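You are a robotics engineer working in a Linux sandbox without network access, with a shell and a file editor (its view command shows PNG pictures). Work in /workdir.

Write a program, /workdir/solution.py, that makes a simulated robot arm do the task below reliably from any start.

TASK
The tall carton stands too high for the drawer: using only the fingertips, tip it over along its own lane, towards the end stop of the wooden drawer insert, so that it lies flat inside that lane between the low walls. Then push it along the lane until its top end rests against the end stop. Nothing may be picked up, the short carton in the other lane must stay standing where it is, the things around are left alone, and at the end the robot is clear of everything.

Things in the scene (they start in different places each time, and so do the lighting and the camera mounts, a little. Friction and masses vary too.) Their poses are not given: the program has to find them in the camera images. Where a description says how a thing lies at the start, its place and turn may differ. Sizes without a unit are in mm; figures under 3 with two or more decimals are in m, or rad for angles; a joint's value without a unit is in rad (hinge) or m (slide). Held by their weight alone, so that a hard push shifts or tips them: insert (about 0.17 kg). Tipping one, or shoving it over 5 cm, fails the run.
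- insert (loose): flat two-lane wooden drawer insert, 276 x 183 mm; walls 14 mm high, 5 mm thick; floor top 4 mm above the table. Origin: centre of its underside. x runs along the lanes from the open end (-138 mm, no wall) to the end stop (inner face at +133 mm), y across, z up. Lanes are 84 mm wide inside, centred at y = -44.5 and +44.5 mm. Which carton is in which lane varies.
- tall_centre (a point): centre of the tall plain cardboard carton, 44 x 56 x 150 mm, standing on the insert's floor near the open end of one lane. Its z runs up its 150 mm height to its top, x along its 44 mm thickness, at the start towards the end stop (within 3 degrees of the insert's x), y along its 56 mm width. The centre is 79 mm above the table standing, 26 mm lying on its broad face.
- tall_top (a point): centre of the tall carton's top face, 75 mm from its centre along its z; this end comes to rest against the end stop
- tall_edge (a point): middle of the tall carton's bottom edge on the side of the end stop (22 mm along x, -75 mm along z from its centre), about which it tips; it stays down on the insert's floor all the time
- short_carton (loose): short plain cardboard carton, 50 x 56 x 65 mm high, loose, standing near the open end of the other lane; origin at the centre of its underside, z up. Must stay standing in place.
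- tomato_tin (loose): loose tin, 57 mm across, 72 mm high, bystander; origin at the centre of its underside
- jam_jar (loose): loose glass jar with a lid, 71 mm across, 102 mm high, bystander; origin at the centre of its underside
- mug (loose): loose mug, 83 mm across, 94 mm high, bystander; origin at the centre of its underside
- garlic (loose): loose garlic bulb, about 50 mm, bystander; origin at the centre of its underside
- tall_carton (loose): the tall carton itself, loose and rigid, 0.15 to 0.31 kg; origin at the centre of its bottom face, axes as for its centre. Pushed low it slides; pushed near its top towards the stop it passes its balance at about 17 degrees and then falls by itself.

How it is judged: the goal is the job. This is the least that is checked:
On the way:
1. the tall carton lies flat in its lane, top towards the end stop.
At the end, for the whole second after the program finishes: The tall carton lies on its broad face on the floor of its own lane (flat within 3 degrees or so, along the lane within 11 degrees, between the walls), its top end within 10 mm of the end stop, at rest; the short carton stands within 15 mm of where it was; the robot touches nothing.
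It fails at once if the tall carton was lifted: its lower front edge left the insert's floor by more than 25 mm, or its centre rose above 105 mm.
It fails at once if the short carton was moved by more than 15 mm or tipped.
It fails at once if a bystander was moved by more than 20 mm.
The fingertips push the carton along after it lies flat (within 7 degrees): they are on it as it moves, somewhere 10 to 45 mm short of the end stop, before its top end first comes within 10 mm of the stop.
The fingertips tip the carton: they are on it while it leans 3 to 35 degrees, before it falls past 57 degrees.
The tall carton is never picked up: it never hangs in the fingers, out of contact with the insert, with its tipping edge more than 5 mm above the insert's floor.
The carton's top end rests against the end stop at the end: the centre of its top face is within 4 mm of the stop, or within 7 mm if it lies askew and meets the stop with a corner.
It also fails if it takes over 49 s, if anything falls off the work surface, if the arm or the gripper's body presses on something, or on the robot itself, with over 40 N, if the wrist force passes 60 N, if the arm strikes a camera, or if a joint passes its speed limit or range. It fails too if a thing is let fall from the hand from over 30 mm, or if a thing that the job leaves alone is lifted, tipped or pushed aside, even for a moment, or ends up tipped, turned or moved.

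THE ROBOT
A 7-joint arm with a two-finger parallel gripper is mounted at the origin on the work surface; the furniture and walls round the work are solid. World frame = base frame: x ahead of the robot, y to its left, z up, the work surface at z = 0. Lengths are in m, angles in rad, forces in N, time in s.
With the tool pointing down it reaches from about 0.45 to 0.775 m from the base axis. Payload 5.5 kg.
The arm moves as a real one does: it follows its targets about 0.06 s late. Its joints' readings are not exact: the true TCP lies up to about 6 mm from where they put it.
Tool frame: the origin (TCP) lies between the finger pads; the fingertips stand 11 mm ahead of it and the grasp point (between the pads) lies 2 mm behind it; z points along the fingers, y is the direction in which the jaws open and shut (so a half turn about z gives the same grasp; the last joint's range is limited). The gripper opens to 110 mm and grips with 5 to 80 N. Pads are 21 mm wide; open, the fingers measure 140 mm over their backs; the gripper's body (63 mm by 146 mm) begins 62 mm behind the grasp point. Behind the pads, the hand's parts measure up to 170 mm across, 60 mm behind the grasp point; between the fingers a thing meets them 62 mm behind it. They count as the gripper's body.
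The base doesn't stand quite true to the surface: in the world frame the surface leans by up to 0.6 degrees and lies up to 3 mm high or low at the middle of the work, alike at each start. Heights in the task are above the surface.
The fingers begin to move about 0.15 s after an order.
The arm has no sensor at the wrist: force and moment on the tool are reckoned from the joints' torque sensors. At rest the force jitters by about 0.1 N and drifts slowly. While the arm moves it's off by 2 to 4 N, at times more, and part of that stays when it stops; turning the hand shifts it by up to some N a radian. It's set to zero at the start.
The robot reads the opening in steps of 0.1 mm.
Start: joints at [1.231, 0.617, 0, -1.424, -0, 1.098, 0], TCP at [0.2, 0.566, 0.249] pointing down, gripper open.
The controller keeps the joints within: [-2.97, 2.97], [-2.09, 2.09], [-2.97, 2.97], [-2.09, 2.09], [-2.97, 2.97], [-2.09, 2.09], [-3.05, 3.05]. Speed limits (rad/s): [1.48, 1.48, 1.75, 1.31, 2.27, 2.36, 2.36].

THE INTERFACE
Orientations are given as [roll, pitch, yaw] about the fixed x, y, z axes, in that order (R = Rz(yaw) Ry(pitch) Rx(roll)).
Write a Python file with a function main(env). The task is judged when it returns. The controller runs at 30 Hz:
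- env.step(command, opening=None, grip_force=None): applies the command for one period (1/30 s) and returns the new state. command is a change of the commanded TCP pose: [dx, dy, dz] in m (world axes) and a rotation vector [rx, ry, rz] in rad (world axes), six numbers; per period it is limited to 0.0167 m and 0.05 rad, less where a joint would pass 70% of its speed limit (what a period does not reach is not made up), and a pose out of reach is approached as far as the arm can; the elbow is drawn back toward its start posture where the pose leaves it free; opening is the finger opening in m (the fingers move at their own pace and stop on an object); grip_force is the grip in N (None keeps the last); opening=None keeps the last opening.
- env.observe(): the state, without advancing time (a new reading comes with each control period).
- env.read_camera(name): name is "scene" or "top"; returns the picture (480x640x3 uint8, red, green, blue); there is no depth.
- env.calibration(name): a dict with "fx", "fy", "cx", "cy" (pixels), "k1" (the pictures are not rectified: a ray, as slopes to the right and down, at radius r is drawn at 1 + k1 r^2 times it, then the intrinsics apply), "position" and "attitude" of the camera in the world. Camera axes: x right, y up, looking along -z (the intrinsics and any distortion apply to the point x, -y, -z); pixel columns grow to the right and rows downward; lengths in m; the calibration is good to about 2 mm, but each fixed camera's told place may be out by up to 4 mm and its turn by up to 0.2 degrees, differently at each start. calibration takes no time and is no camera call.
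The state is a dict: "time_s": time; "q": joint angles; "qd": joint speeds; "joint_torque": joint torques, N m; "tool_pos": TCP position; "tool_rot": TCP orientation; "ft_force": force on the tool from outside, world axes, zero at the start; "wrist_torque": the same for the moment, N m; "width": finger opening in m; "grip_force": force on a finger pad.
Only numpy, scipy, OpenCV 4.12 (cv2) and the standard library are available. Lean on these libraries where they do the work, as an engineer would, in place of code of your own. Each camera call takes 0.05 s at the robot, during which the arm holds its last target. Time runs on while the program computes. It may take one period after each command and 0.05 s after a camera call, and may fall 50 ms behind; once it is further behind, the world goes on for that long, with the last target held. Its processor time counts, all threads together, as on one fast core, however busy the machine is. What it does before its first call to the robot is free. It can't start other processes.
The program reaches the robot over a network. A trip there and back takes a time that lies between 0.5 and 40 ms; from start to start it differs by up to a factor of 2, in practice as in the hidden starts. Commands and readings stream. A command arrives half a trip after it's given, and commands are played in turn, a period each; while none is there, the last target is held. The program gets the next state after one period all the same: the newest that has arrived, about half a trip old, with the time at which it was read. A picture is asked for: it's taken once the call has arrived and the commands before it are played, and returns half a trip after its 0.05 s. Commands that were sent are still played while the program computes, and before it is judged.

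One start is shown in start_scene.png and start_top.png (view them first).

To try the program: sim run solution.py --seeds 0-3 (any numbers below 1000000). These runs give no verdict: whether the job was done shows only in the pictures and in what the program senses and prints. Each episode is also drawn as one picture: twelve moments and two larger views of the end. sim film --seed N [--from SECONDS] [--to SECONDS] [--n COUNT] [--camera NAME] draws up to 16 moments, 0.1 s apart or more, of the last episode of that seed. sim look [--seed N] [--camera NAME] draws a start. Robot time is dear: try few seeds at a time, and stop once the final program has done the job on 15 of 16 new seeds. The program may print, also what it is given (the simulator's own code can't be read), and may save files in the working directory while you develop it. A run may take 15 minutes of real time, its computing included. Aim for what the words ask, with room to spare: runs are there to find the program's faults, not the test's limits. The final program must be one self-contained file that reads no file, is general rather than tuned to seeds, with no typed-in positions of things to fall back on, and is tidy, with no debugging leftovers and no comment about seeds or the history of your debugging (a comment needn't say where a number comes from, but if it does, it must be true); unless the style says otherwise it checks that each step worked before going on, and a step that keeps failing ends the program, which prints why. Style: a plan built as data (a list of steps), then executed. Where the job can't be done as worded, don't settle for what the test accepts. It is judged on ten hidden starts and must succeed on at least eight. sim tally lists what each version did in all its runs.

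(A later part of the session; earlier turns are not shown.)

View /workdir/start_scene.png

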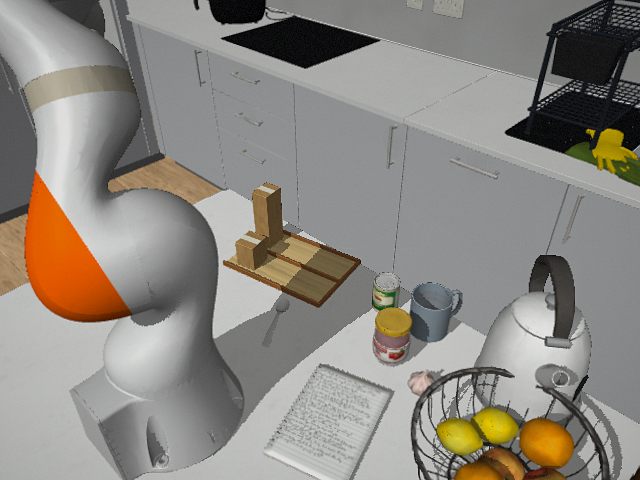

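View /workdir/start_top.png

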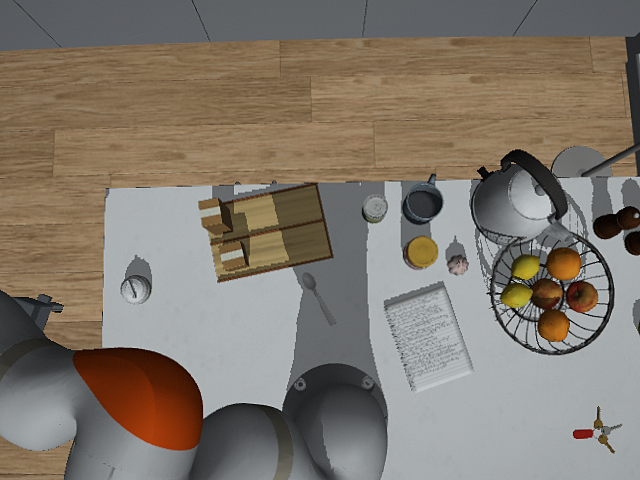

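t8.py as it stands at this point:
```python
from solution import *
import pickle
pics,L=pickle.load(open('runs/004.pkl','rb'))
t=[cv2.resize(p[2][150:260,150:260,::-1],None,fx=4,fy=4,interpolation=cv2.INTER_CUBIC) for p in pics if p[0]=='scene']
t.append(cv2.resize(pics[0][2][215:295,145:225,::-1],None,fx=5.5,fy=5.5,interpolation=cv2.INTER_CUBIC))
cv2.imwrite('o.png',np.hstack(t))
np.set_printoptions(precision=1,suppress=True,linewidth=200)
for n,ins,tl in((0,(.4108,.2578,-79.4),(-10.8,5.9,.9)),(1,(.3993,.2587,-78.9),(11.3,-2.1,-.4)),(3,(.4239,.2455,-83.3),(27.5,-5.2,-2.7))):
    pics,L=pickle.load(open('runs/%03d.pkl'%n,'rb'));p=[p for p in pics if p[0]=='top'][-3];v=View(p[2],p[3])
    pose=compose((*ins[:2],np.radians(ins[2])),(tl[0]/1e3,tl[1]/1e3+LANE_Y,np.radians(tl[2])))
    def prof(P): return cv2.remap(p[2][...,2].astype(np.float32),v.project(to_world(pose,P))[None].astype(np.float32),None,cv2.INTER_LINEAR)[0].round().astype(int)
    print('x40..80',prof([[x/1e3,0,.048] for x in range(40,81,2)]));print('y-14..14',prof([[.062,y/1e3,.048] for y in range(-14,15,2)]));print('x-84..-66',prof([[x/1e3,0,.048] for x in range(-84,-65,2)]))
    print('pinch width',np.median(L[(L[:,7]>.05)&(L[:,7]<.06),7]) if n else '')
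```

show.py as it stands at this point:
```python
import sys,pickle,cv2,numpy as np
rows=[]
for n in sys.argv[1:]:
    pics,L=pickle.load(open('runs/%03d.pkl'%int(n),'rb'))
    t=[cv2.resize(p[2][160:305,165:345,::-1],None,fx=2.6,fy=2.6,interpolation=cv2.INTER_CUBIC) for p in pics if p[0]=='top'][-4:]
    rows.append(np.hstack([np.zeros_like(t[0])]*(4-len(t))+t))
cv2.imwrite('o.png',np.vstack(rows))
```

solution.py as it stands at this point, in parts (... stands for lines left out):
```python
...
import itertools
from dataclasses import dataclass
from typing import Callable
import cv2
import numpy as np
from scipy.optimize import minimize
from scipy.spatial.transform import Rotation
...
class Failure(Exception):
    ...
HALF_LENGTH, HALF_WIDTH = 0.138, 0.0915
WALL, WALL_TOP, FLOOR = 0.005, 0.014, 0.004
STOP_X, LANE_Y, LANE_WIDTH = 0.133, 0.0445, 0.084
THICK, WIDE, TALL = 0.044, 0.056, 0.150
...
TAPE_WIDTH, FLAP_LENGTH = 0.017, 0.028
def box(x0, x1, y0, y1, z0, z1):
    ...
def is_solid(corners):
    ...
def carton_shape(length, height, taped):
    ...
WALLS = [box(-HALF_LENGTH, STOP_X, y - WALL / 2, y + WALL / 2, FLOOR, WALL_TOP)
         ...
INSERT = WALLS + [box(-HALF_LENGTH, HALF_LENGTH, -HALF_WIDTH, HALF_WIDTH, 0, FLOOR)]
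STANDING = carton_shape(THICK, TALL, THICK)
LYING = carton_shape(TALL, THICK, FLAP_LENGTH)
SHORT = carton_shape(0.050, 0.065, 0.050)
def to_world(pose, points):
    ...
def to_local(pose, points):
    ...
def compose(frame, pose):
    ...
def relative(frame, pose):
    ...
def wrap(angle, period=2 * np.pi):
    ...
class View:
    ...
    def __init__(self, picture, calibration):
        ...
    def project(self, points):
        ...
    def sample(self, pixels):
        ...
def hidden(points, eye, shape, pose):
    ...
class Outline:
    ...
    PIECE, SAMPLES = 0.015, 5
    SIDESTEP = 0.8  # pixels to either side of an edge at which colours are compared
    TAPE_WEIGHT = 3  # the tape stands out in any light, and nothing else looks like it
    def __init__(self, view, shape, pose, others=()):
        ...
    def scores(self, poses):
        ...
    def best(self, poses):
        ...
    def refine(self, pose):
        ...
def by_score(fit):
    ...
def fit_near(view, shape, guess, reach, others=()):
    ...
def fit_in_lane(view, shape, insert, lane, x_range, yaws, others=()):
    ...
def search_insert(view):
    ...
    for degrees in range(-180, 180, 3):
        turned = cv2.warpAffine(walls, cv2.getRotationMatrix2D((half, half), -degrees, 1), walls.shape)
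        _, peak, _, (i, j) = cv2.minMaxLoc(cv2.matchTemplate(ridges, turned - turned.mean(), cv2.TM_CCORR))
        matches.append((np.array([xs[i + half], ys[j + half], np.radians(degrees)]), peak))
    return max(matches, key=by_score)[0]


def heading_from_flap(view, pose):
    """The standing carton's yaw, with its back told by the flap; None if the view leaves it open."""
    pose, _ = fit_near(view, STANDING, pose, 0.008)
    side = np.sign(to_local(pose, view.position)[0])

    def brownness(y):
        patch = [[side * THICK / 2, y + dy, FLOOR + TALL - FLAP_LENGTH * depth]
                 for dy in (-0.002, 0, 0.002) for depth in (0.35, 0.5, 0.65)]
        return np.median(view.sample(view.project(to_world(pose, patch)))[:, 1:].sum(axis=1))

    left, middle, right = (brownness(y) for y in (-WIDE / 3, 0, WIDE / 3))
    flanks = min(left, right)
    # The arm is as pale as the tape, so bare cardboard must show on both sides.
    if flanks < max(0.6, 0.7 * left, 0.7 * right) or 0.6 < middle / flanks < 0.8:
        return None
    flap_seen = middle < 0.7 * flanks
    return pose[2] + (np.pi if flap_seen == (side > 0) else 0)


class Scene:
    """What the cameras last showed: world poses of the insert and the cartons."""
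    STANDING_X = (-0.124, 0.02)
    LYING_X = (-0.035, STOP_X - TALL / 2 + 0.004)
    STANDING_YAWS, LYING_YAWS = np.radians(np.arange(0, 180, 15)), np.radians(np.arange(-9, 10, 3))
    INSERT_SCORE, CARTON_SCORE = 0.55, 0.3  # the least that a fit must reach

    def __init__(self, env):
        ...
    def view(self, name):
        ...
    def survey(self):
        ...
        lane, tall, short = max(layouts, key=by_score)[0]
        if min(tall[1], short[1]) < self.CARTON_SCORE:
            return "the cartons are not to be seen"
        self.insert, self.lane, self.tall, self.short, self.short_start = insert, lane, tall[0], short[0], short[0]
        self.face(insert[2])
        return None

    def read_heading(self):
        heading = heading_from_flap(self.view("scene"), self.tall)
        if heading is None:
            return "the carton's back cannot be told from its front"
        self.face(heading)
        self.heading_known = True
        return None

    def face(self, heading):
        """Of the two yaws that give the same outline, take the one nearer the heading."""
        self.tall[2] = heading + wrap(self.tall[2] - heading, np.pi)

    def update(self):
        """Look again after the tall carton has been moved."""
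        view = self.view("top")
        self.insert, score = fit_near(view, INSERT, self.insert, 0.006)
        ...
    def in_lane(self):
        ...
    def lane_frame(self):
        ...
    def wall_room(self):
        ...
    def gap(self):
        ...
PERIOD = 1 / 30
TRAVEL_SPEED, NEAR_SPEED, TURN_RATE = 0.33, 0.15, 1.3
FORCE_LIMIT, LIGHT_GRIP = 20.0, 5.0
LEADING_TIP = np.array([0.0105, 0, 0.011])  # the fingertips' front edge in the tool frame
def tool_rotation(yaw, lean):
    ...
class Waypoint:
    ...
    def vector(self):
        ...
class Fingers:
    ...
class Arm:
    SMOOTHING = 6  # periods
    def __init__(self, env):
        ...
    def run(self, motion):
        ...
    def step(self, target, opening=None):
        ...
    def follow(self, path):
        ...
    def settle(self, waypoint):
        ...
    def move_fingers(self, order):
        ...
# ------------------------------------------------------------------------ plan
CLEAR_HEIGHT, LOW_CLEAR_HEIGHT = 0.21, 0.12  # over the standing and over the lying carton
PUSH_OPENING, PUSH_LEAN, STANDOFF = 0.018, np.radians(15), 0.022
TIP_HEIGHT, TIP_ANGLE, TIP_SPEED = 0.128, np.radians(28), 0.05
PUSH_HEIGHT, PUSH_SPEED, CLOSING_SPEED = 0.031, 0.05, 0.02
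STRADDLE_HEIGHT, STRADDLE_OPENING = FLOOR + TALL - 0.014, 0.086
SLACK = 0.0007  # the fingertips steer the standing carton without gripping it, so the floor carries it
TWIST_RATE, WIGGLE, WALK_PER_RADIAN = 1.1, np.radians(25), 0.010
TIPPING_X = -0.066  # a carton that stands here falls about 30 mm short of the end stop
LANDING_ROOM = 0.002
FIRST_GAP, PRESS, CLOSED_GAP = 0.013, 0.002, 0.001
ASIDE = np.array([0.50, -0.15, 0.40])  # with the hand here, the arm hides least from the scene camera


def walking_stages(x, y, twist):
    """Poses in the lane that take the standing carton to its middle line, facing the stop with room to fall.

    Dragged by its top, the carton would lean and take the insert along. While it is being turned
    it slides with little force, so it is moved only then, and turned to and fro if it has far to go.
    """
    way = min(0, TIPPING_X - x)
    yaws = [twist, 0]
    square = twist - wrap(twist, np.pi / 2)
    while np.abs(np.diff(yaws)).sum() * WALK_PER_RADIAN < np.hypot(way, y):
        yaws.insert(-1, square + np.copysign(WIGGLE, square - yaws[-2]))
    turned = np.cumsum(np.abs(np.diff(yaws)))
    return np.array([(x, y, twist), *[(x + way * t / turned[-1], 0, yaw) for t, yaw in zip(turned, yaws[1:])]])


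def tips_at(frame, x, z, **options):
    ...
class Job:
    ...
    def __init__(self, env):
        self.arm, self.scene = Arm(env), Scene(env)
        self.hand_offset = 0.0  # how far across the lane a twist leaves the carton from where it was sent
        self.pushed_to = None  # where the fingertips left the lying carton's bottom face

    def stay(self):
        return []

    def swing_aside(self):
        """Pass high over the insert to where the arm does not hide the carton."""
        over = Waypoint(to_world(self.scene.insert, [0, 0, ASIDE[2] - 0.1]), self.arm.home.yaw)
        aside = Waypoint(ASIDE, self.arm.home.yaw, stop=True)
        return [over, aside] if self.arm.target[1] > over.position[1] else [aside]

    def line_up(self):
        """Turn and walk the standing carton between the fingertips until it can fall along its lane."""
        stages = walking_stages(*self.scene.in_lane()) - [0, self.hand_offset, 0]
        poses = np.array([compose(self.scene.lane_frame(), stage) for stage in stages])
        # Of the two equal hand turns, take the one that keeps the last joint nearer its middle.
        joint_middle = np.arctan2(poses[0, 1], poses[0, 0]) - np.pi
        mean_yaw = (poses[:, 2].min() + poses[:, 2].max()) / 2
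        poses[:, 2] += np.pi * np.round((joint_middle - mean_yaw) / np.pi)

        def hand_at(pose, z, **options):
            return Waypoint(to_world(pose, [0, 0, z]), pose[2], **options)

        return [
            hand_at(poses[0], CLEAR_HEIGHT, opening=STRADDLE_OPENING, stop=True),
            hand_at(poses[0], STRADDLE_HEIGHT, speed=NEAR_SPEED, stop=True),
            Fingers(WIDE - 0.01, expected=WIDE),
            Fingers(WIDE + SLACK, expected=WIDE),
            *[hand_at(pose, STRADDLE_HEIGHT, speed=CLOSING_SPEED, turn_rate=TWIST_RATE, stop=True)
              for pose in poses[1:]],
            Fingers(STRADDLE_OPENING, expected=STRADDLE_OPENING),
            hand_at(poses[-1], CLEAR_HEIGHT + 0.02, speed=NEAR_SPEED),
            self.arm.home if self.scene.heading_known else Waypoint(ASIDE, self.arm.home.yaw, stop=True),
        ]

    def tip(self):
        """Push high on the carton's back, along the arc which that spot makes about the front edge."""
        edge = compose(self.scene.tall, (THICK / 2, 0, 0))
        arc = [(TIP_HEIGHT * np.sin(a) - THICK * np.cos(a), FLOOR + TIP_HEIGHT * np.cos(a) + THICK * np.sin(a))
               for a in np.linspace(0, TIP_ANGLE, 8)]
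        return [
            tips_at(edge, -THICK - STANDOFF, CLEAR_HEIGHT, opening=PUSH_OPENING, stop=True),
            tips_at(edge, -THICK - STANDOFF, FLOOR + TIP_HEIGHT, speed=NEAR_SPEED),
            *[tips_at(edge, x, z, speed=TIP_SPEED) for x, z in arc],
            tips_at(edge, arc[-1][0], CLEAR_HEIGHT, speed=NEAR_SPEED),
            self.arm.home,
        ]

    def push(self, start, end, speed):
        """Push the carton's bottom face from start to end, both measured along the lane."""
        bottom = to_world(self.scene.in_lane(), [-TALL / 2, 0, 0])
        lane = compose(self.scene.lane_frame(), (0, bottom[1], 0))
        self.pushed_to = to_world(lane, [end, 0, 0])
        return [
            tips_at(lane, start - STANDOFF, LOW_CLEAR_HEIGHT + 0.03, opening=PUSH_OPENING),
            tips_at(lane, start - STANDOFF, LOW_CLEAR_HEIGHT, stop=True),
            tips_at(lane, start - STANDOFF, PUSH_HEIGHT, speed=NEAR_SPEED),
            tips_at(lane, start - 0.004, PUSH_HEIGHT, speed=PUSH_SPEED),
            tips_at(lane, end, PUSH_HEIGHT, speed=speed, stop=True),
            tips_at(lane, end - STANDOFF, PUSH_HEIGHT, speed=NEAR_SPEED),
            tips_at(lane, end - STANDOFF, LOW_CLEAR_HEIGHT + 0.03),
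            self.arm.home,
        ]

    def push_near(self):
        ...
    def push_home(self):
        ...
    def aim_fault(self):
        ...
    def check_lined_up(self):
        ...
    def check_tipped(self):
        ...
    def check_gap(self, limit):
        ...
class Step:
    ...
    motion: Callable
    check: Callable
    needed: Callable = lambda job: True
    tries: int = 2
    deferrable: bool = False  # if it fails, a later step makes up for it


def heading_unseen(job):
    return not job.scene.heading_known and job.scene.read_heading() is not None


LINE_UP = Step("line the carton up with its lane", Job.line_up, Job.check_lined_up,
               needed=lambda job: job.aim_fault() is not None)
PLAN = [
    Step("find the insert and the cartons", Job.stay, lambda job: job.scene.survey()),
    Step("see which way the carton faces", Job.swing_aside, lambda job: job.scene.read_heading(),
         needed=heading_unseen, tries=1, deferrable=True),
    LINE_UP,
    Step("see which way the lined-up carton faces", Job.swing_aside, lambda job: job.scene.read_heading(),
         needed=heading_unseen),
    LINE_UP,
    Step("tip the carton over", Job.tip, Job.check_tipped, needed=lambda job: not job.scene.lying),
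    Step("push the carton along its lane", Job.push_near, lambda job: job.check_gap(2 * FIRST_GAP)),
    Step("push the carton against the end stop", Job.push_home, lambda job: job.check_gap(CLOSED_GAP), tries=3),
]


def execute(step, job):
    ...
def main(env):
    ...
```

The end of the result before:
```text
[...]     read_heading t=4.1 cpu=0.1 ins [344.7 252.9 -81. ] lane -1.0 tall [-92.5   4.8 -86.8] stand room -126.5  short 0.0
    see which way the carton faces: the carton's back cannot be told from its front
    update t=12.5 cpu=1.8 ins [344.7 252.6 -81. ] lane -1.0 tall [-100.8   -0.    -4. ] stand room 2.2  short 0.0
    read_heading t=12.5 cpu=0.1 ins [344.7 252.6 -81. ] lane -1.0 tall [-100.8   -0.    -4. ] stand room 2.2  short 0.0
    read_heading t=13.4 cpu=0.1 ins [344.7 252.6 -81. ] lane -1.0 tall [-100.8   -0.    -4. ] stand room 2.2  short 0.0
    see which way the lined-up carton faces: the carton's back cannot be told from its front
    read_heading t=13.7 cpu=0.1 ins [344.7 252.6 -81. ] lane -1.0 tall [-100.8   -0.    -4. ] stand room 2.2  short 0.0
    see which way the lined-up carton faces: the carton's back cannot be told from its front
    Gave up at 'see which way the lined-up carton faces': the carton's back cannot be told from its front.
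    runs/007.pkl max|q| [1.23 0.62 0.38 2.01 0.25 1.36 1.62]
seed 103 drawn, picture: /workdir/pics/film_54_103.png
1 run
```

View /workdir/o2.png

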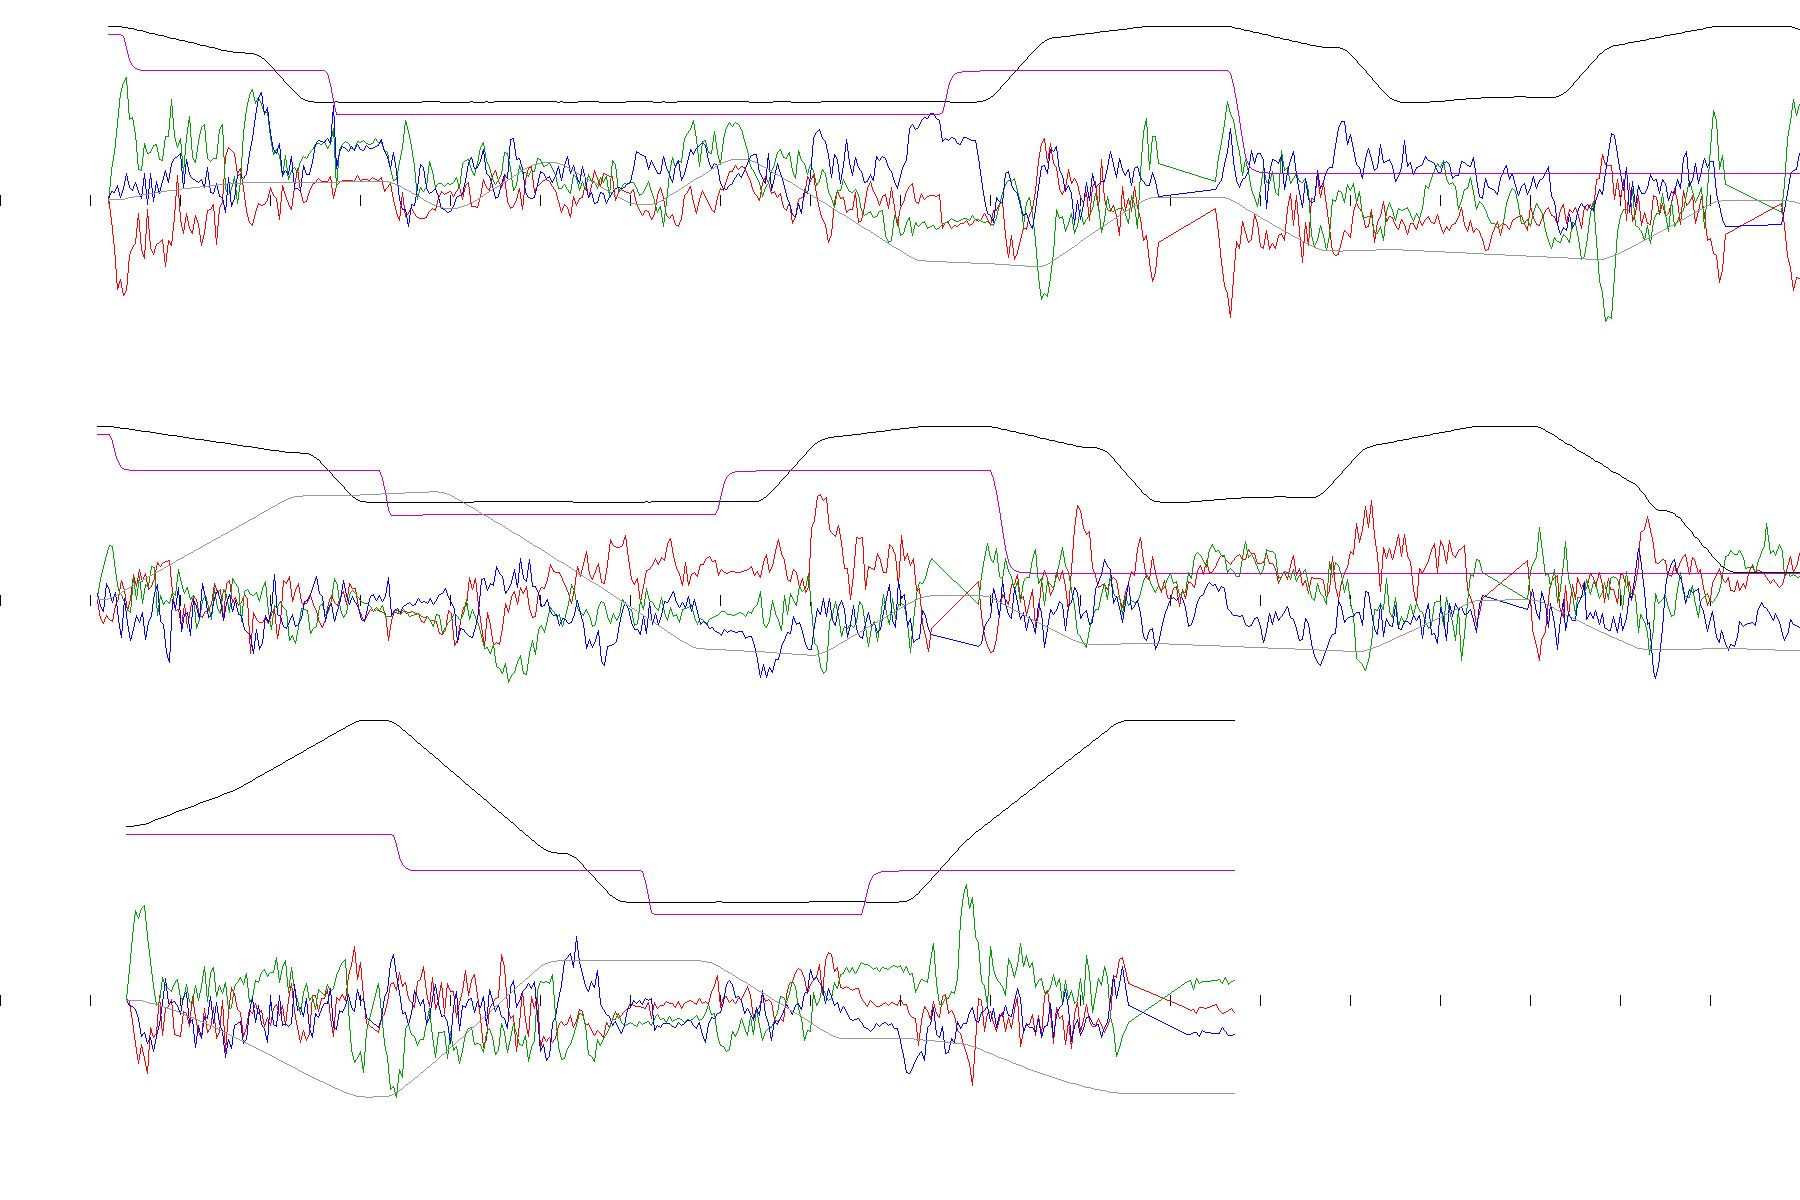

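```bash
cd /workdir; cat > t8.py <<'E'
from solution import *
import pickle
pics,L=pickle.load(open('runs/007.pkl','rb'))
pose=compose((.3447,.2526,np.radians(-81)),(-.1008,-LANE_Y,np.radians(-4)))
t=[]
for p in (pics[-1],[p for p in pics if p[0]=='top'][-1]):
    v=View(p[2],p[3]);q,sc=fit_near(v,STANDING,pose,.008);print(relative(pose,q),sc)
    x,y=(v.project(to_world(pose,[0,0,.12]))-35).astype(int);k=10
    im=cv2.resize(p[2][y:y+70,x:x+70,::-1],None,fx=k,fy=k,interpolation=cv2.INTER_NEAREST)
    for a in v.project(to_world(q,[[.022,yy,.154-.028*d] for yy in(-.0187,0,.0187) for d in(.35,.65)])): cv2.circle(im,((a-[x,y]+.5)*k).astype(int),2,(0,255,0),-1)
    t.append(im)
cv2.imwrite('o.png',np.hstack(t))
E
python3 t8.py
```

View /workdir/o.png

```text
[ 0.00982252 -0.00348545 -0.00751815] 0.38781873046183085
[-1.06755532e-04 -2.03786728e-05  7.59074172e-05] 0.7736725660397691
```

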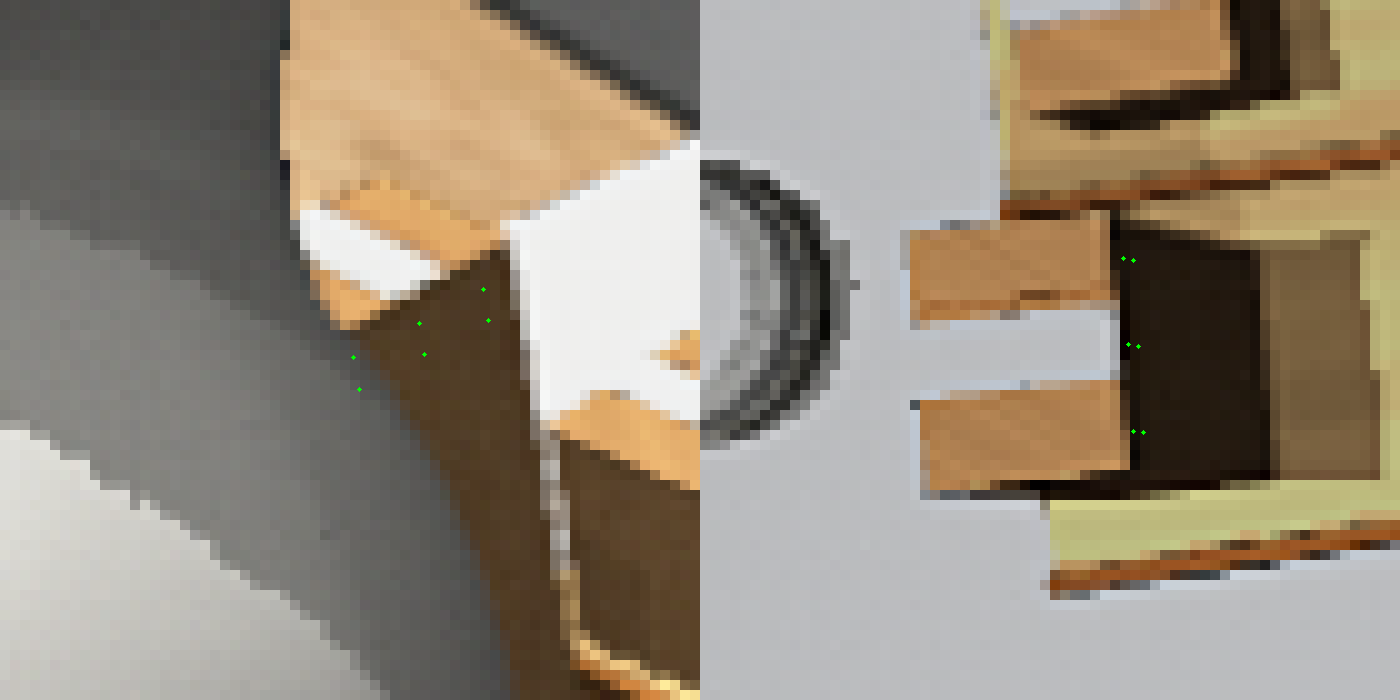

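```bash
cd /workdir; cat > t10.py <<'E'
from solution import *
import pickle,glob
from multiprocessing import Pool
np.set_printoptions(precision=2,suppress=True,linewidth=150)
fs=sorted(glob.glob('data/*.pkl'),key=lambda f:int(f[5:].split('_')[0]))
class E:
    def __init__(s,d): s.d=d
    def read_camera(s,n): return s.d[n][0]
    def calibration(s,n): return s.d[n][1]
cal=pickle.load(open(fs[0],'rb'))['top'][1]
def f(fn):
    d=pickle.load(open(fn,'rb')) if fn.endswith('pkl') else {'top':(cv2.imread(fn)[...,::-1].copy(),cal)}
    s=Scene(E(d));s.survey();v=s.view('top');pose=s.tall
    side=np.sign(to_local(pose,v.position)[0])
    a=v.project(to_world(pose,[[side*.022,0,.154],[side*.022,0,.126],[side*.022,.01,.154]]));u=a[2]-a[0];w=a[1]-a[0];px=abs(u[0]*w[1]-u[1]*w[0])/np.linalg.norm(u)
    def b(y): return np.median(v.sample(v.project(to_world(pose,[[side*.022,y+dy,.154-.028*k] for dy in(-.002,0,.002) for k in(.6,.7,.8)])))[:,1:].sum(1))
    r=np.array([b(y) for y in(-.0187,0,.0187)])
    h=heading_from_flap(s.view('scene'),pose) if 'scene' in d else None
    return (round(px,1),fn[5:13],round(s.in_lane()[2]*57.3),r,round(r[1]/min(r[0],r[2]),2),None if h is None else bool(abs(wrap(h-pose[2]))<1.5)!=(side>0))
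for r in sorted(Pool(4).map(f,fs+[l.strip() for l in open('l.txt')][:100]),key=lambda r:r[0]):
    if r[0]>1.2: print(*r)
E
OMP_NUM_THREADS=1 python3 t10.py
```

```text
1.4 14_11540 -84 [1.34 0.26 1.21] 0.22 True
1.4 dir/pics 0 [0.65 0.33 0.71] 0.5 None
1.4 dir/pics 2 [0.84 0.8  0.86] 0.95 None
1.4 dir/pics 87 [1.12 1.   1.09] 0.91 None
1.5 dir/pics -87 [1.05 0.28 1.  ] 0.28 None
1.5 dir/pics -86 [1.1  0.22 1.01] 0.21 None
1.5 dir/pics 2 [1.16 1.15 1.25] 1.0 None
1.6 13_11793 -75 [0.79 0.1  0.77] 0.13 None
1.6 16_10490 -87 [0.66 0.18 0.65] 0.28 True
1.6 37_11636 -90 [1.37 0.15 1.36] 0.11 True
1.6 dir/pics 1 [1.19 1.09 1.2 ] 0.91 None
1.6 dir/pics 0 [0.87 0.88 0.95] 1.02 None
1.6 dir/pics -1 [0.56 0.63 0.74] 1.12 None
1.7 dir/pics 0 [0.62 0.62 0.67] 1.0 None
1.8 12_12189 -90 [0.69 0.31 0.7 ] 0.45 True
1.8 39_11602 2 [1.33 1.26 1.33] 0.95 False
1.8 dir/pics 3 [0.52 0.63 0.61] 1.2 None
1.9 33_12864 82 [0.77 0.72 0.67] 1.07 False
1.9 dir/pics 83 [0.99 0.34 1.01] 0.34 None
1.9 dir/pics -77 [0.85 0.33 0.86] 0.39 None
1.9 dir/pics 0 [1.03 1.04 1.05] 1.0 None
2.0 20_11013 2 [1.29 1.27 1.29] 0.99 False
2.0 27_12121 -2 [0.57 0.54 0.61] 0.94 False
2.0 dir/pics 82 [0.93 0.96 0.94] 1.03 None
2.0 dir/pics 1 [0.92 1.   1.01] 1.08 None
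2.0 dir/pics -2 [0.51 0.57 0.56] 1.12 None
2.0 dir/pics -1 [0.96 0.99 0.96] 1.03 None
2.0 dir/pics 1 [1.1  1.13 1.12] 1.03 None
2.1 11_12719 3 [1.04 1.12 1.1 ] 1.07 False
2.1 21_97307 -1 [1.12 1.11 1.2 ] 0.99 False
2.1 dir/pics 2 [0.69 0.75 0.73] 1.09 None
2.1 dir/pics 85 [1.15 0.33 1.18] 0.29 None
2.2 15_11381 -88 [0.85 0.89 0.9 ] 1.04 False
2.2 dir/pics -2 [1.18 1.28 1.16] 1.1 None
2.2 dir/pics -85 [1.   1.05 1.02] 1.05 None
2.2 dir/pics 2 [0.92 0.96 0.93] 1.04 None
2.2 dir/pics 1 [0.86 0.95 0.88] 1.1 None
2.2 dir/pics 3 [0.99 0.96 1.03] 0.97 None
2.2 dir/pics 1 [1.04 1.07 1.09] 1.02 None
2.2 dir/pics 0 [0.99 0.95 0.93] 1.02 None
2.3 1_113855 -89 [1.24 0.33 1.17] 0.28 True
2.3 26_11654 7 [0.92 0.25 0.97] 0.28 True
2.3 dir/pics -84 [1.04 1.06 0.94] 1.13 None
2.3 dir/pics 0 [1.05 1.13 1.05] 1.08 None
2.3 dir/pics 90 [1.   0.18 1.03] 0.18 None
2.3 dir/pics -1 [1.17 1.22 1.23] 1.04 None
2.4 dir/pics 1 [0.89 0.94 0.89] 1.06 None
2.4 dir/pics -1 [1.   0.92 1.02] 0.92 None
2.4 dir/pics 88 [0.92 0.97 0.91] 1.06 None
2.5 9_124431 -1 [1.22 1.03 1.25] 0.85 False
2.5 dir/pics -89 [1.23 0.38 1.21] 0.31 None
2.5 dir/pics -2 [0.8  0.85 0.81] 1.06 None
2.5 dir/pics 3 [0.82 0.86 0.88] 1.05 None
2.5 dir/pics 0 [0.97 1.05 0.96] 1.1 None
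2.5 dir/pics -85 [1.07 1.14 1.07] 1.07 None
2.6 4_120438 -2 [0.93 1.   0.92] 1.09 False
2.7 7_106537 2 [0.8  0.89 0.91] 1.11 False
2.7 17_11002 -83 [0.52 0.16 0.56] 0.31 True
2.7 dir/pics -78 [0.99 1.02 0.99] 1.03 None
2.7 dir/pics -2 [0.98 1.04 1.01] 1.06 None
2.7 dir/pics 0 [1.01 1.04 0.97] 1.07 None
2.7 dir/pics 1 [0.79 0.91 0.81] 1.15 None
2.7 dir/pics -1 [0.96 1.02 1.  ] 1.07 None
2.7 dir/pics -1 [0.9  0.99 0.86] 1.16 None
2.7 dir/pics -1 [0.51 0.54 0.5 ] 1.07 None
2.7 dir/pics -1 [0.53 0.61 0.62] 1.15 None
2.8 0_119563 2 [1.2  1.28 1.23] 1.07 False
2.8 8_116220 1 [0.97 1.05 0.94] 1.12 None
2.8 38_11521 2 [1.07 0.17 1.07] 0.15 True
2.8 dir/pics 2 [1.04 1.12 1.01] 1.1 None
2.8 dir/pics -63 [0.97 1.06 0.95] 1.11 None
2.8 dir/pics 2 [0.96 1.01 0.9 ] 1.12 None
2.9 2_120817 -1 [0.91 1.   0.91] 1.09 False
2.9 22_10981 -1 [1.35 1.37 1.3 ] 1.05 False
2.9 dir/pics 6 [1.26 0.23 1.25] 0.19 None
2.9 dir/pics 1 [0.72 0.75 0.7 ] 1.07 None
2.9 dir/pics -1 [1.15 1.23 1.1 ] 1.12 None
2.9 dir/pics 1 [0.79 0.86 0.77] 1.11 None
2.9 dir/pics -1 [0.85 0.98 0.89] 1.15 None
2.9 dir/pics 0 [0.48 0.56 0.5 ] 1.18 None
2.9 dir/pics -2 [1.14 1.19 1.18] 1.05 None
3.0 23_11451 0 [0.98 1.03 0.96] 1.08 False
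3.0 30_10788 1 [0.97 1.07 1.02] 1.1 False
3.0 dir/pics 1 [0.99 1.   0.98] 1.03 None
3.0 dir/pics -2 [0.69 0.8  0.74] 1.15 None
3.0 dir/pics -1 [0.46 0.51 0.46] 1.12 None
3.0 dir/pics -1 [1.24 1.29 1.23] 1.05 None
3.0 dir/pics -2 [0.59 0.65 0.69] 1.09 None
3.0 dir/pics 0 [1.07 1.06 1.08] 0.98 None
3.0 dir/pics 5 [0.5  0.22 0.55] 0.43 None
3.0 dir/pics -1 [1.08 1.19 1.14] 1.1 None
3.0 dir/pics 1 [0.94 1.05 0.95] 1.12 None
3.0 dir/pics -1 [0.89 0.91 0.88] 1.04 None
3.1 6_105111 -2 [0.47 0.57 0.56] 1.22 False
3.1 25_12212 0 [1.2  1.26 1.2 ] 1.05 None
3.1 29_10891 1 [1.22 1.29 1.22] 1.06 None
3.1 32_11108 -2 [1.12 1.15 1.12] 1.03 False
3.1 dir/pics 0 [0.98 1.03 0.95] 1.09 None
3.1 dir/pics 0 [1.39 1.4  1.39] 1.01 None
3.1 dir/pics -3 [0.91 0.96 0.96] 1.06 None
3.1 dir/pics 0 [1.25 1.3  1.3 ] 1.04 None
3.1 dir/pics 2 [1.24 1.24 1.19] 1.04 None
3.1 dir/pics -1 [0.66 0.7  0.68] 1.07 None
3.1 dir/pics -71 [1.13 1.21 1.11] 1.09 None
3.1 dir/pics -2 [0.95 1.02 0.97] 1.07 None
3.1 dir/pics -2 [1.04 1.14 1.08] 1.1 None
3.1 dir/pics 1 [1.14 1.2  1.14] 1.06 None
3.1 dir/pics 0 [1.02 1.14 1.04] 1.11 None
3.2 3_119786 -3 [0.92 1.03 0.96] 1.12 False
3.2 5_118718 -2 [1.18 1.32 1.12] 1.18 None
3.2 dir/pics 1 [0.98 0.96 0.88] 1.09 None
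3.2 dir/pics 1 [1.07 1.15 1.07] 1.07 None
3.2 dir/pics 0 [1.35 1.4  1.33] 1.05 None
3.2 dir/pics -3 [1.05 1.13 1.03] 1.09 None
3.2 dir/pics 2 [1.02 1.08 1.09] 1.06 None
3.3 10_10674 -2 [0.98 1.06 0.98] 1.09 False
3.3 19_10508 0 [0.92 1.06 0.92] 1.16 None
3.3 28_11314 -1 [0.54 0.59 0.57] 1.09 None
3.3 41_12875 -1 [1.23 1.28 1.23] 1.04 False
3.3 42_11307 0 [1.   1.07 1.  ] 1.07 False
3.3 43_95635 1 [1.05 1.13 0.98] 1.15 False
3.3 dir/pics -2 [0.86 1.03 0.9 ] 1.2 None
3.3 dir/pics -3 [0.99 1.08 0.97] 1.11 None
3.3 dir/pics -1 [0.84 0.9  0.84] 1.07 None
3.4 dir/pics -2 [1.   1.04 0.9 ] 1.15 None
3.5 dir/pics 0 [0.61 0.75 0.67] 1.23 None
```

```bash
cd /workdir; python3 - <<'E'
s=open('solution.py').read()
def rep(a,b):
    global s
    assert s.count(a)==1,a
    s=s.replace(a,b)
a=s.index('def heading_from_flap'); b=s.index('class Scene')
s=s[:a]+'''def heading_from_flap(view, pose, least_brown):
    """The standing carton's yaw, with its back told by the flap; None if the view leaves it open."""
    pose, _ = fit_near(view, STANDING, pose, 0.008)
    side = np.sign(to_local(pose, view.position)[0])

    def on_face(spots):
        """Pixels of spots (y, depth in flap lengths) on the broad face that is towards the camera."""
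        return view.project(to_world(pose, [[side * THICK / 2, y, FLOOR + TALL - FLAP_LENGTH * depth]
                                            for y, depth in spots]))

    def brownness(y):
        patch = on_face(itertools.product((y - 0.002, y, y + 0.002), (0.55, 0.65, 0.75)))
        return np.median(view.sample(patch)[:, 1:].sum(axis=1))

    corner, beside, below = on_face([(0, 0), (TAPE_WIDTH, 0), (0, 1)])
    depth_in_pixels = abs(np.linalg.det([beside - corner, below - corner])) / np.linalg.norm(beside - corner)
    left, middle, right = (brownness(y) for y in (-WIDE / 3, 0, WIDE / 3))
    flanks = min(left, right)
    # The arm is as pale as the tape, so bare cardboard must show on both sides.
    if depth_in_pixels < 1.4 or flanks < max(least_brown, 0.7 * left, 0.7 * right) or 0.6 < middle / flanks < 0.8:
        return None
    flap_seen = middle < 0.7 * flanks
    return pose[2] + (np.pi if flap_seen == (side > 0) else 0)


'''+s[b:]
a=s.index('    def read_heading'); b=s.index('    def face(')
s=s[:a]+'''    def read_heading(self):
        """Tell the standing carton's back from its front, with whichever camera can."""
        for name, least_brown in (("top", 0.35), ("scene", 0.6)):
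            heading = heading_from_flap(self.view(name), self.tall, least_brown)
            if heading is not None:
                self.face(heading)
                self.heading_known = True
                return None
        return "neither camera shows which side has the tape flap"

'''+s[b:]
a=s.index('    def swing_aside'); b=s.index('    def line_up')
s=s[:a]+s[b:]
rep('self.arm.home if self.scene.heading_known else Waypoint(ASIDE, self.arm.home.yaw, stop=True),','self.arm.home,')
rep('''ASIDE = np.array([0.50, -0.15, 0.40])  # with the hand here, the arm hides least from the scene camera
''','')
rep('''TWIST_RATE, WIGGLE,''','''PLAY = np.radians(3)  # how far the carton lags behind the turning hand
TWIST_RATE, WIGGLE,''')
rep('''    turned = np.cumsum''','''    yaws[-1] -= np.copysign(PLAY, yaws[-2])
    turned = np.cumsum''')
rep('"""Poses in the lane that take','"""Hand poses in the lane that take')
a=s.index('def heading_unseen'); b=s.index('    Step("tip the')
s=s[:a]+'''LINE_UP = Step("line the carton up with its lane", Job.line_up, Job.check_lined_up,
               needed=lambda job: job.aim_fault() is not None)
PLAN = [
    Step("find the insert and the cartons", Job.stay, lambda job: job.scene.survey()),
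    Step("see which way the carton faces", Job.stay, lambda job: job.scene.read_heading(),
         tries=1, deferrable=True),
    LINE_UP,
    Step("see which way the lined-up carton faces", Job.stay, lambda job: job.scene.read_heading(),
         needed=lambda job: not job.scene.heading_known),
    LINE_UP,
'''+s[b:]
open('solution.py','w').write(s)
E
cat solution.py devtail.py > dev.py; for s in 103 99 230 269 11 284 203 44; do sim run dev.py --seeds $s | grep -v -e survey -e drawn -e '1 run' -e printed; done; OMP_NUM_THREADS=1 python3 show.py 8 9 10 11
```

```text
seed 103: ran (25.67 s, 1.88 s of it while the program computed)
  peaks (forces smoothed over 0.04 s; joint_speed as a share of its limit): {'wrist_N': 4.32, 'joint_speed': 0.62}
    read_heading t=0.0 cpu=0.2 ins [344.7 252.9 -81. ] lane -1.0 tall [-92.5   4.8 -86.8] stand room -126.5  short 0.0
    see which way the carton faces: neither camera shows which side has the tape flap
    update t=7.5 cpu=1.6 ins [344.7 252.7 -81. ] lane -1.0 tall [-1.007e+02 -1.000e-01 -2.000e-01] stand room 13.3  short 0.0
    read_heading t=7.5 cpu=0.1 ins [344.7 252.7 -81. ] lane -1.0 tall [-1.007e+02 -1.000e-01 -2.000e-01] stand room 13.3  short 0.0
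    update t=12.9 cpu=1.7 ins [344.8 252.  -80.8] lane -1.0 tall [-4.   0.6  1.1] lying room 12.0 gap 61.5 short 0.4
    update t=18.5 cpu=0.7 ins [344.8 252.  -80.8] lane -1.0 tall [40.6 -2.2 -0.5] lying room 11.2 gap 17.2 short 0.4
    update t=24.1 cpu=0.6 ins [344.9 251.1 -80.6] lane -1.0 tall [59.2 -2.3 -0.5] lying room 11.1 gap -1.4 short 1.2
    Done: the carton lies in its lane against the end stop.
    runs/008.pkl max|q| [1.27 0.81 0.25 2.   0.22 1.16 0.84]
seed 99: ran (26.39 s, 1.99 s of it while the program computed)
  peaks (forces smoothed over 0.04 s; joint_speed as a share of its limit): {'wrist_N': 4.31, 'joint_speed': 0.48}
    read_heading t=0.0 cpu=0.2 ins [373.5 264.4 -78.3] lane -1.0 tall [-77.1  -0.4  75.2] stand room -131.1  short 0.0
    see which way the carton faces: neither camera shows which side has the tape flap
    update t=8.7 cpu=1.9 ins [373.5 264.2 -78.3] lane -1.0 tall [-77.8  -1.1  -2.3] stand room 6.1  short 0.0
    read_heading t=8.7 cpu=0.1 ins [373.5 264.2 -78.3] lane -1.0 tall [-77.8  -1.1  -2.3] stand room 6.1  short 0.0
    update t=14.2 cpu=2.0 ins [373.5 263.7 -78.2] lane -1.0 tall [16.6 -3.8 -1.3] lying room 8.4 gap 40.8 short 0.4
    update t=19.5 cpu=0.8 ins [373.5 263.8 -78.2] lane -1.0 tall [44.8 -3.3 -0.6] lying room 9.9 gap 12.9 short 0.4
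    update t=24.9 cpu=0.6 ins [373.7 262.8 -77.9] lane -1.0 tall [59.2 -3.4 -0.6] lying room 9.7 gap -1.5 short 1.0
    Done: the carton lies in its lane against the end stop.
    runs/009.pkl max|q| [1.27 0.81 0.48 1.96 0.38 1.16 2.02]
seed 230: ran (30.87 s, 2.18 s of it while the program computed)
  peaks (forces smoothed over 0.04 s; joint_speed as a share of its limit): {'wrist_N': 4.41, 'joint_speed': 0.44}
    read_heading t=0.0 cpu=0.2 ins [396.7 239.9 -77.6] lane 1.0 tall [-32.5  -3.6  84.9] stand room -128.2  short 0.0
    update t=12.3 cpu=2.5 ins [396.7 239.8 -77.6] lane 1.0 tall [-65.3  -0.9  -2.4] stand room 5.7  short 0.3
    update t=18.4 cpu=1.7 ins [397.  239.  -77.9] lane 1.0 tall [30.7 -4.6 -3.2] lying room 5.3 gap 25.9 short 0.3
    update t=23.7 cpu=0.8 ins [397.  239.  -77.9] lane 1.0 tall [45.4 -2.5 -1.5] lying room 9.5 gap 11.9 short 0.3
    update t=29.3 cpu=0.7 ins [397.1 238.7 -77.9] lane 1.0 tall [58.8 -1.4 -0.7] lying room 11.6 gap -1.1 short 0.9
    Done: the carton lies in its lane against the end stop.
    runs/010.pkl max|q| [1.27 0.89 0.33 1.78 0.33 1.21 1.92]
seed 269: ran (25.43 s, 2.24 s of it while the program computed)
  peaks (forces smoothed over 0.04 s; joint_speed as a share of its limit): {'wrist_N': 4.3, 'joint_speed': 0.52}
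    read_heading t=0.0 cpu=0.1 ins [419.6 253.8 -80.5] lane -1.0 tall [-87.5  -0.7 -63. ] stand room -124.6  short 0.0
    update t=7.2 cpu=2.4 ins [419.6 253.7 -80.5] lane -1.0 tall [-91.8  -1.8  -0.6] stand room 10.5  short 0.1
    update t=12.8 cpu=2.0 ins [419.7 253.  -80.3] lane -1.0 tall [ 3.2 -1.1  1.1] lying room 11.4 gap 54.3 short 0.3
    update t=18.4 cpu=0.7 ins [419.7 253.  -80.3] lane -1.0 tall [43.7 -3.4 -0.5] lying room 9.9 gap 14.1 short 0.3
    update t=23.9 cpu=0.7 ins [419.9 252.4 -80.1] lane -1.0 tall [59.1 -3.6 -0.5] lying room 9.8 gap -1.4 short 1.1
    Done: the carton lies in its lane against the end stop.
    runs/011.pkl max|q| [1.27 0.86 0.17 1.85 0.21 1.18 0.98]
seed 11: ran (18.52 s, 1.5 s of it while the program computed)
  peaks (forces smoothed over 0.04 s; joint_speed as a share of its limit): {'wrist_N': 4.31, 'joint_speed': 0.44}
    read_heading t=0.0 cpu=0.1 ins [377.2 231.7 -95.7] lane -1.0 tall [-103.6    3.    -2.2] stand room 10.5  short 0.0
    update t=6.0 cpu=2.1 ins [377.2 231.5 -95.6] lane -1.0 tall [-9.6  0.1 -1.5] lying room 12.0 gap 66.8 short 0.2
    update t=11.8 cpu=0.6 ins [377.2 231.6 -95.6] lane -1.0 tall [50.4  0.8 -0.6] lying room 12.4 gap 7.3 short 0.1
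    update t=17.0 cpu=0.7 ins [377.1 230.6 -95.4] lane -1.0 tall [59.   0.8 -0.5] lying room 12.5 gap -1.3 short 1.0
    Done: the carton lies in its lane against the end stop.
    runs/012.pkl max|q| [1.24 0.87 0.1  1.87 0.15 1.23 0.58]
seed 284: ran (31.15 s, 2.01 s of it while the program computed)
  peaks (forces smoothed over 0.04 s; joint_speed as a share of its limit): {'wrist_N': 4.74, 'joint_speed': 0.48}
    read_heading t=0.0 cpu=0.1 ins [432.  103.3 -79.4] lane 1.0 tall [-48.9   2.   89.8] stand room -132.1  short 0.0
    update t=10.6 cpu=1.6 ins [432.1 103.4 -79.4] lane 1.0 tall [-58.3  -5.3  -1.5] stand room 4.3  short 0.1
    update t=17.3 cpu=1.9 ins [432.1 103.2 -79.5] lane 1.0 tall [35.8 -9.  -2.8] lying room 1.4 gap 20.9 short 0.3
    update t=23.4 cpu=0.6 ins [432.1 103.2 -79.5] lane 1.0 tall [50.5 -6.4 -0.6] lying room 6.8 gap 7.3 short 0.3
    update t=29.6 cpu=0.7 ins [432.5 102.  -79.7] lane 1.0 tall [57.7 -6.5 -0.5] lying room 6.9 gap 0.1 short 1.1
    Done: the carton lies in its lane against the end stop.
    runs/013.pkl max|q| [1.25 0.82 0.4  1.84 0.33 1.11 1.66]
seed 203: ran (29.44 s, 2.85 s of it while the program computed)
  peaks (forces smoothed over 0.04 s; joint_speed as a share of its limit): {'wrist_N': 4.42, 'joint_speed': 0.47}
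    read_heading t=0.0 cpu=0.1 ins [421.1 232.6 -96.7] lane -1.0 tall [ -67.6    0.2 -173. ] stand room -6.6  short 0.0
    update t=10.8 cpu=2.2 ins [421.1 232.6 -96.7] lane -1.0 tall [-72.2  -3.7   0.2] stand room 10.3  short 0.0
    update t=16.8 cpu=2.0 ins [421.  232.  -96.6] lane -1.0 tall [23.2 -4.1  1. ] lying room 8.7 gap 34.3 short 0.3
    update t=22.2 cpu=0.6 ins [420.9 232.  -96.6] lane -1.0 tall [44.  -6.1 -0.4] lying room 7.3 gap 13.8 short 0.3
    update t=27.9 cpu=0.9 ins [420.9 231.3 -96.4] lane -1.0 tall [59.9 -6.3 -0.2] lying room 7.5 gap -2.0 short 0.9
    Done: the carton lies in its lane against the end stop.
    runs/014.pkl max|q| [1.23 0.87 0.48 1.85 0.32 1.23 2.05]
seed 44: ran (18.32 s, 1.38 s of it while the program computed)
  peaks (forces smoothed over 0.04 s; joint_speed as a share of its limit): {'wrist_N': 4.33, 'joint_speed': 0.46}
    read_heading t=0.0 cpu=0.1 ins [353.1 247.4 -78.2] lane 1.0 tall [-90.2   0.2  -1.1] stand room 10.9  short 0.0
    update t=5.9 cpu=2.0 ins [353.1 247.1 -78.2] lane 1.0 tall [ 3.1  1.2 -0.8] lying room 11.7 gap 54.5 short 0.3
    update t=11.6 cpu=0.6 ins [353.1 247.1 -78.2] lane 1.0 tall [49.1  1.4 -0.6] lying room 11.8 gap 8.6 short 0.3
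    update t=16.8 cpu=0.5 ins [353.3 246.8 -78.2] lane 1.0 tall [59.4  1.2 -0.6] lying room 12.0 gap -1.7 short 0.7
    Done: the carton lies in its lane against the end stop.
    runs/015.pkl max|q| [1.28 0.89 0.12 1.76 0.2  1.19 0.87]
```

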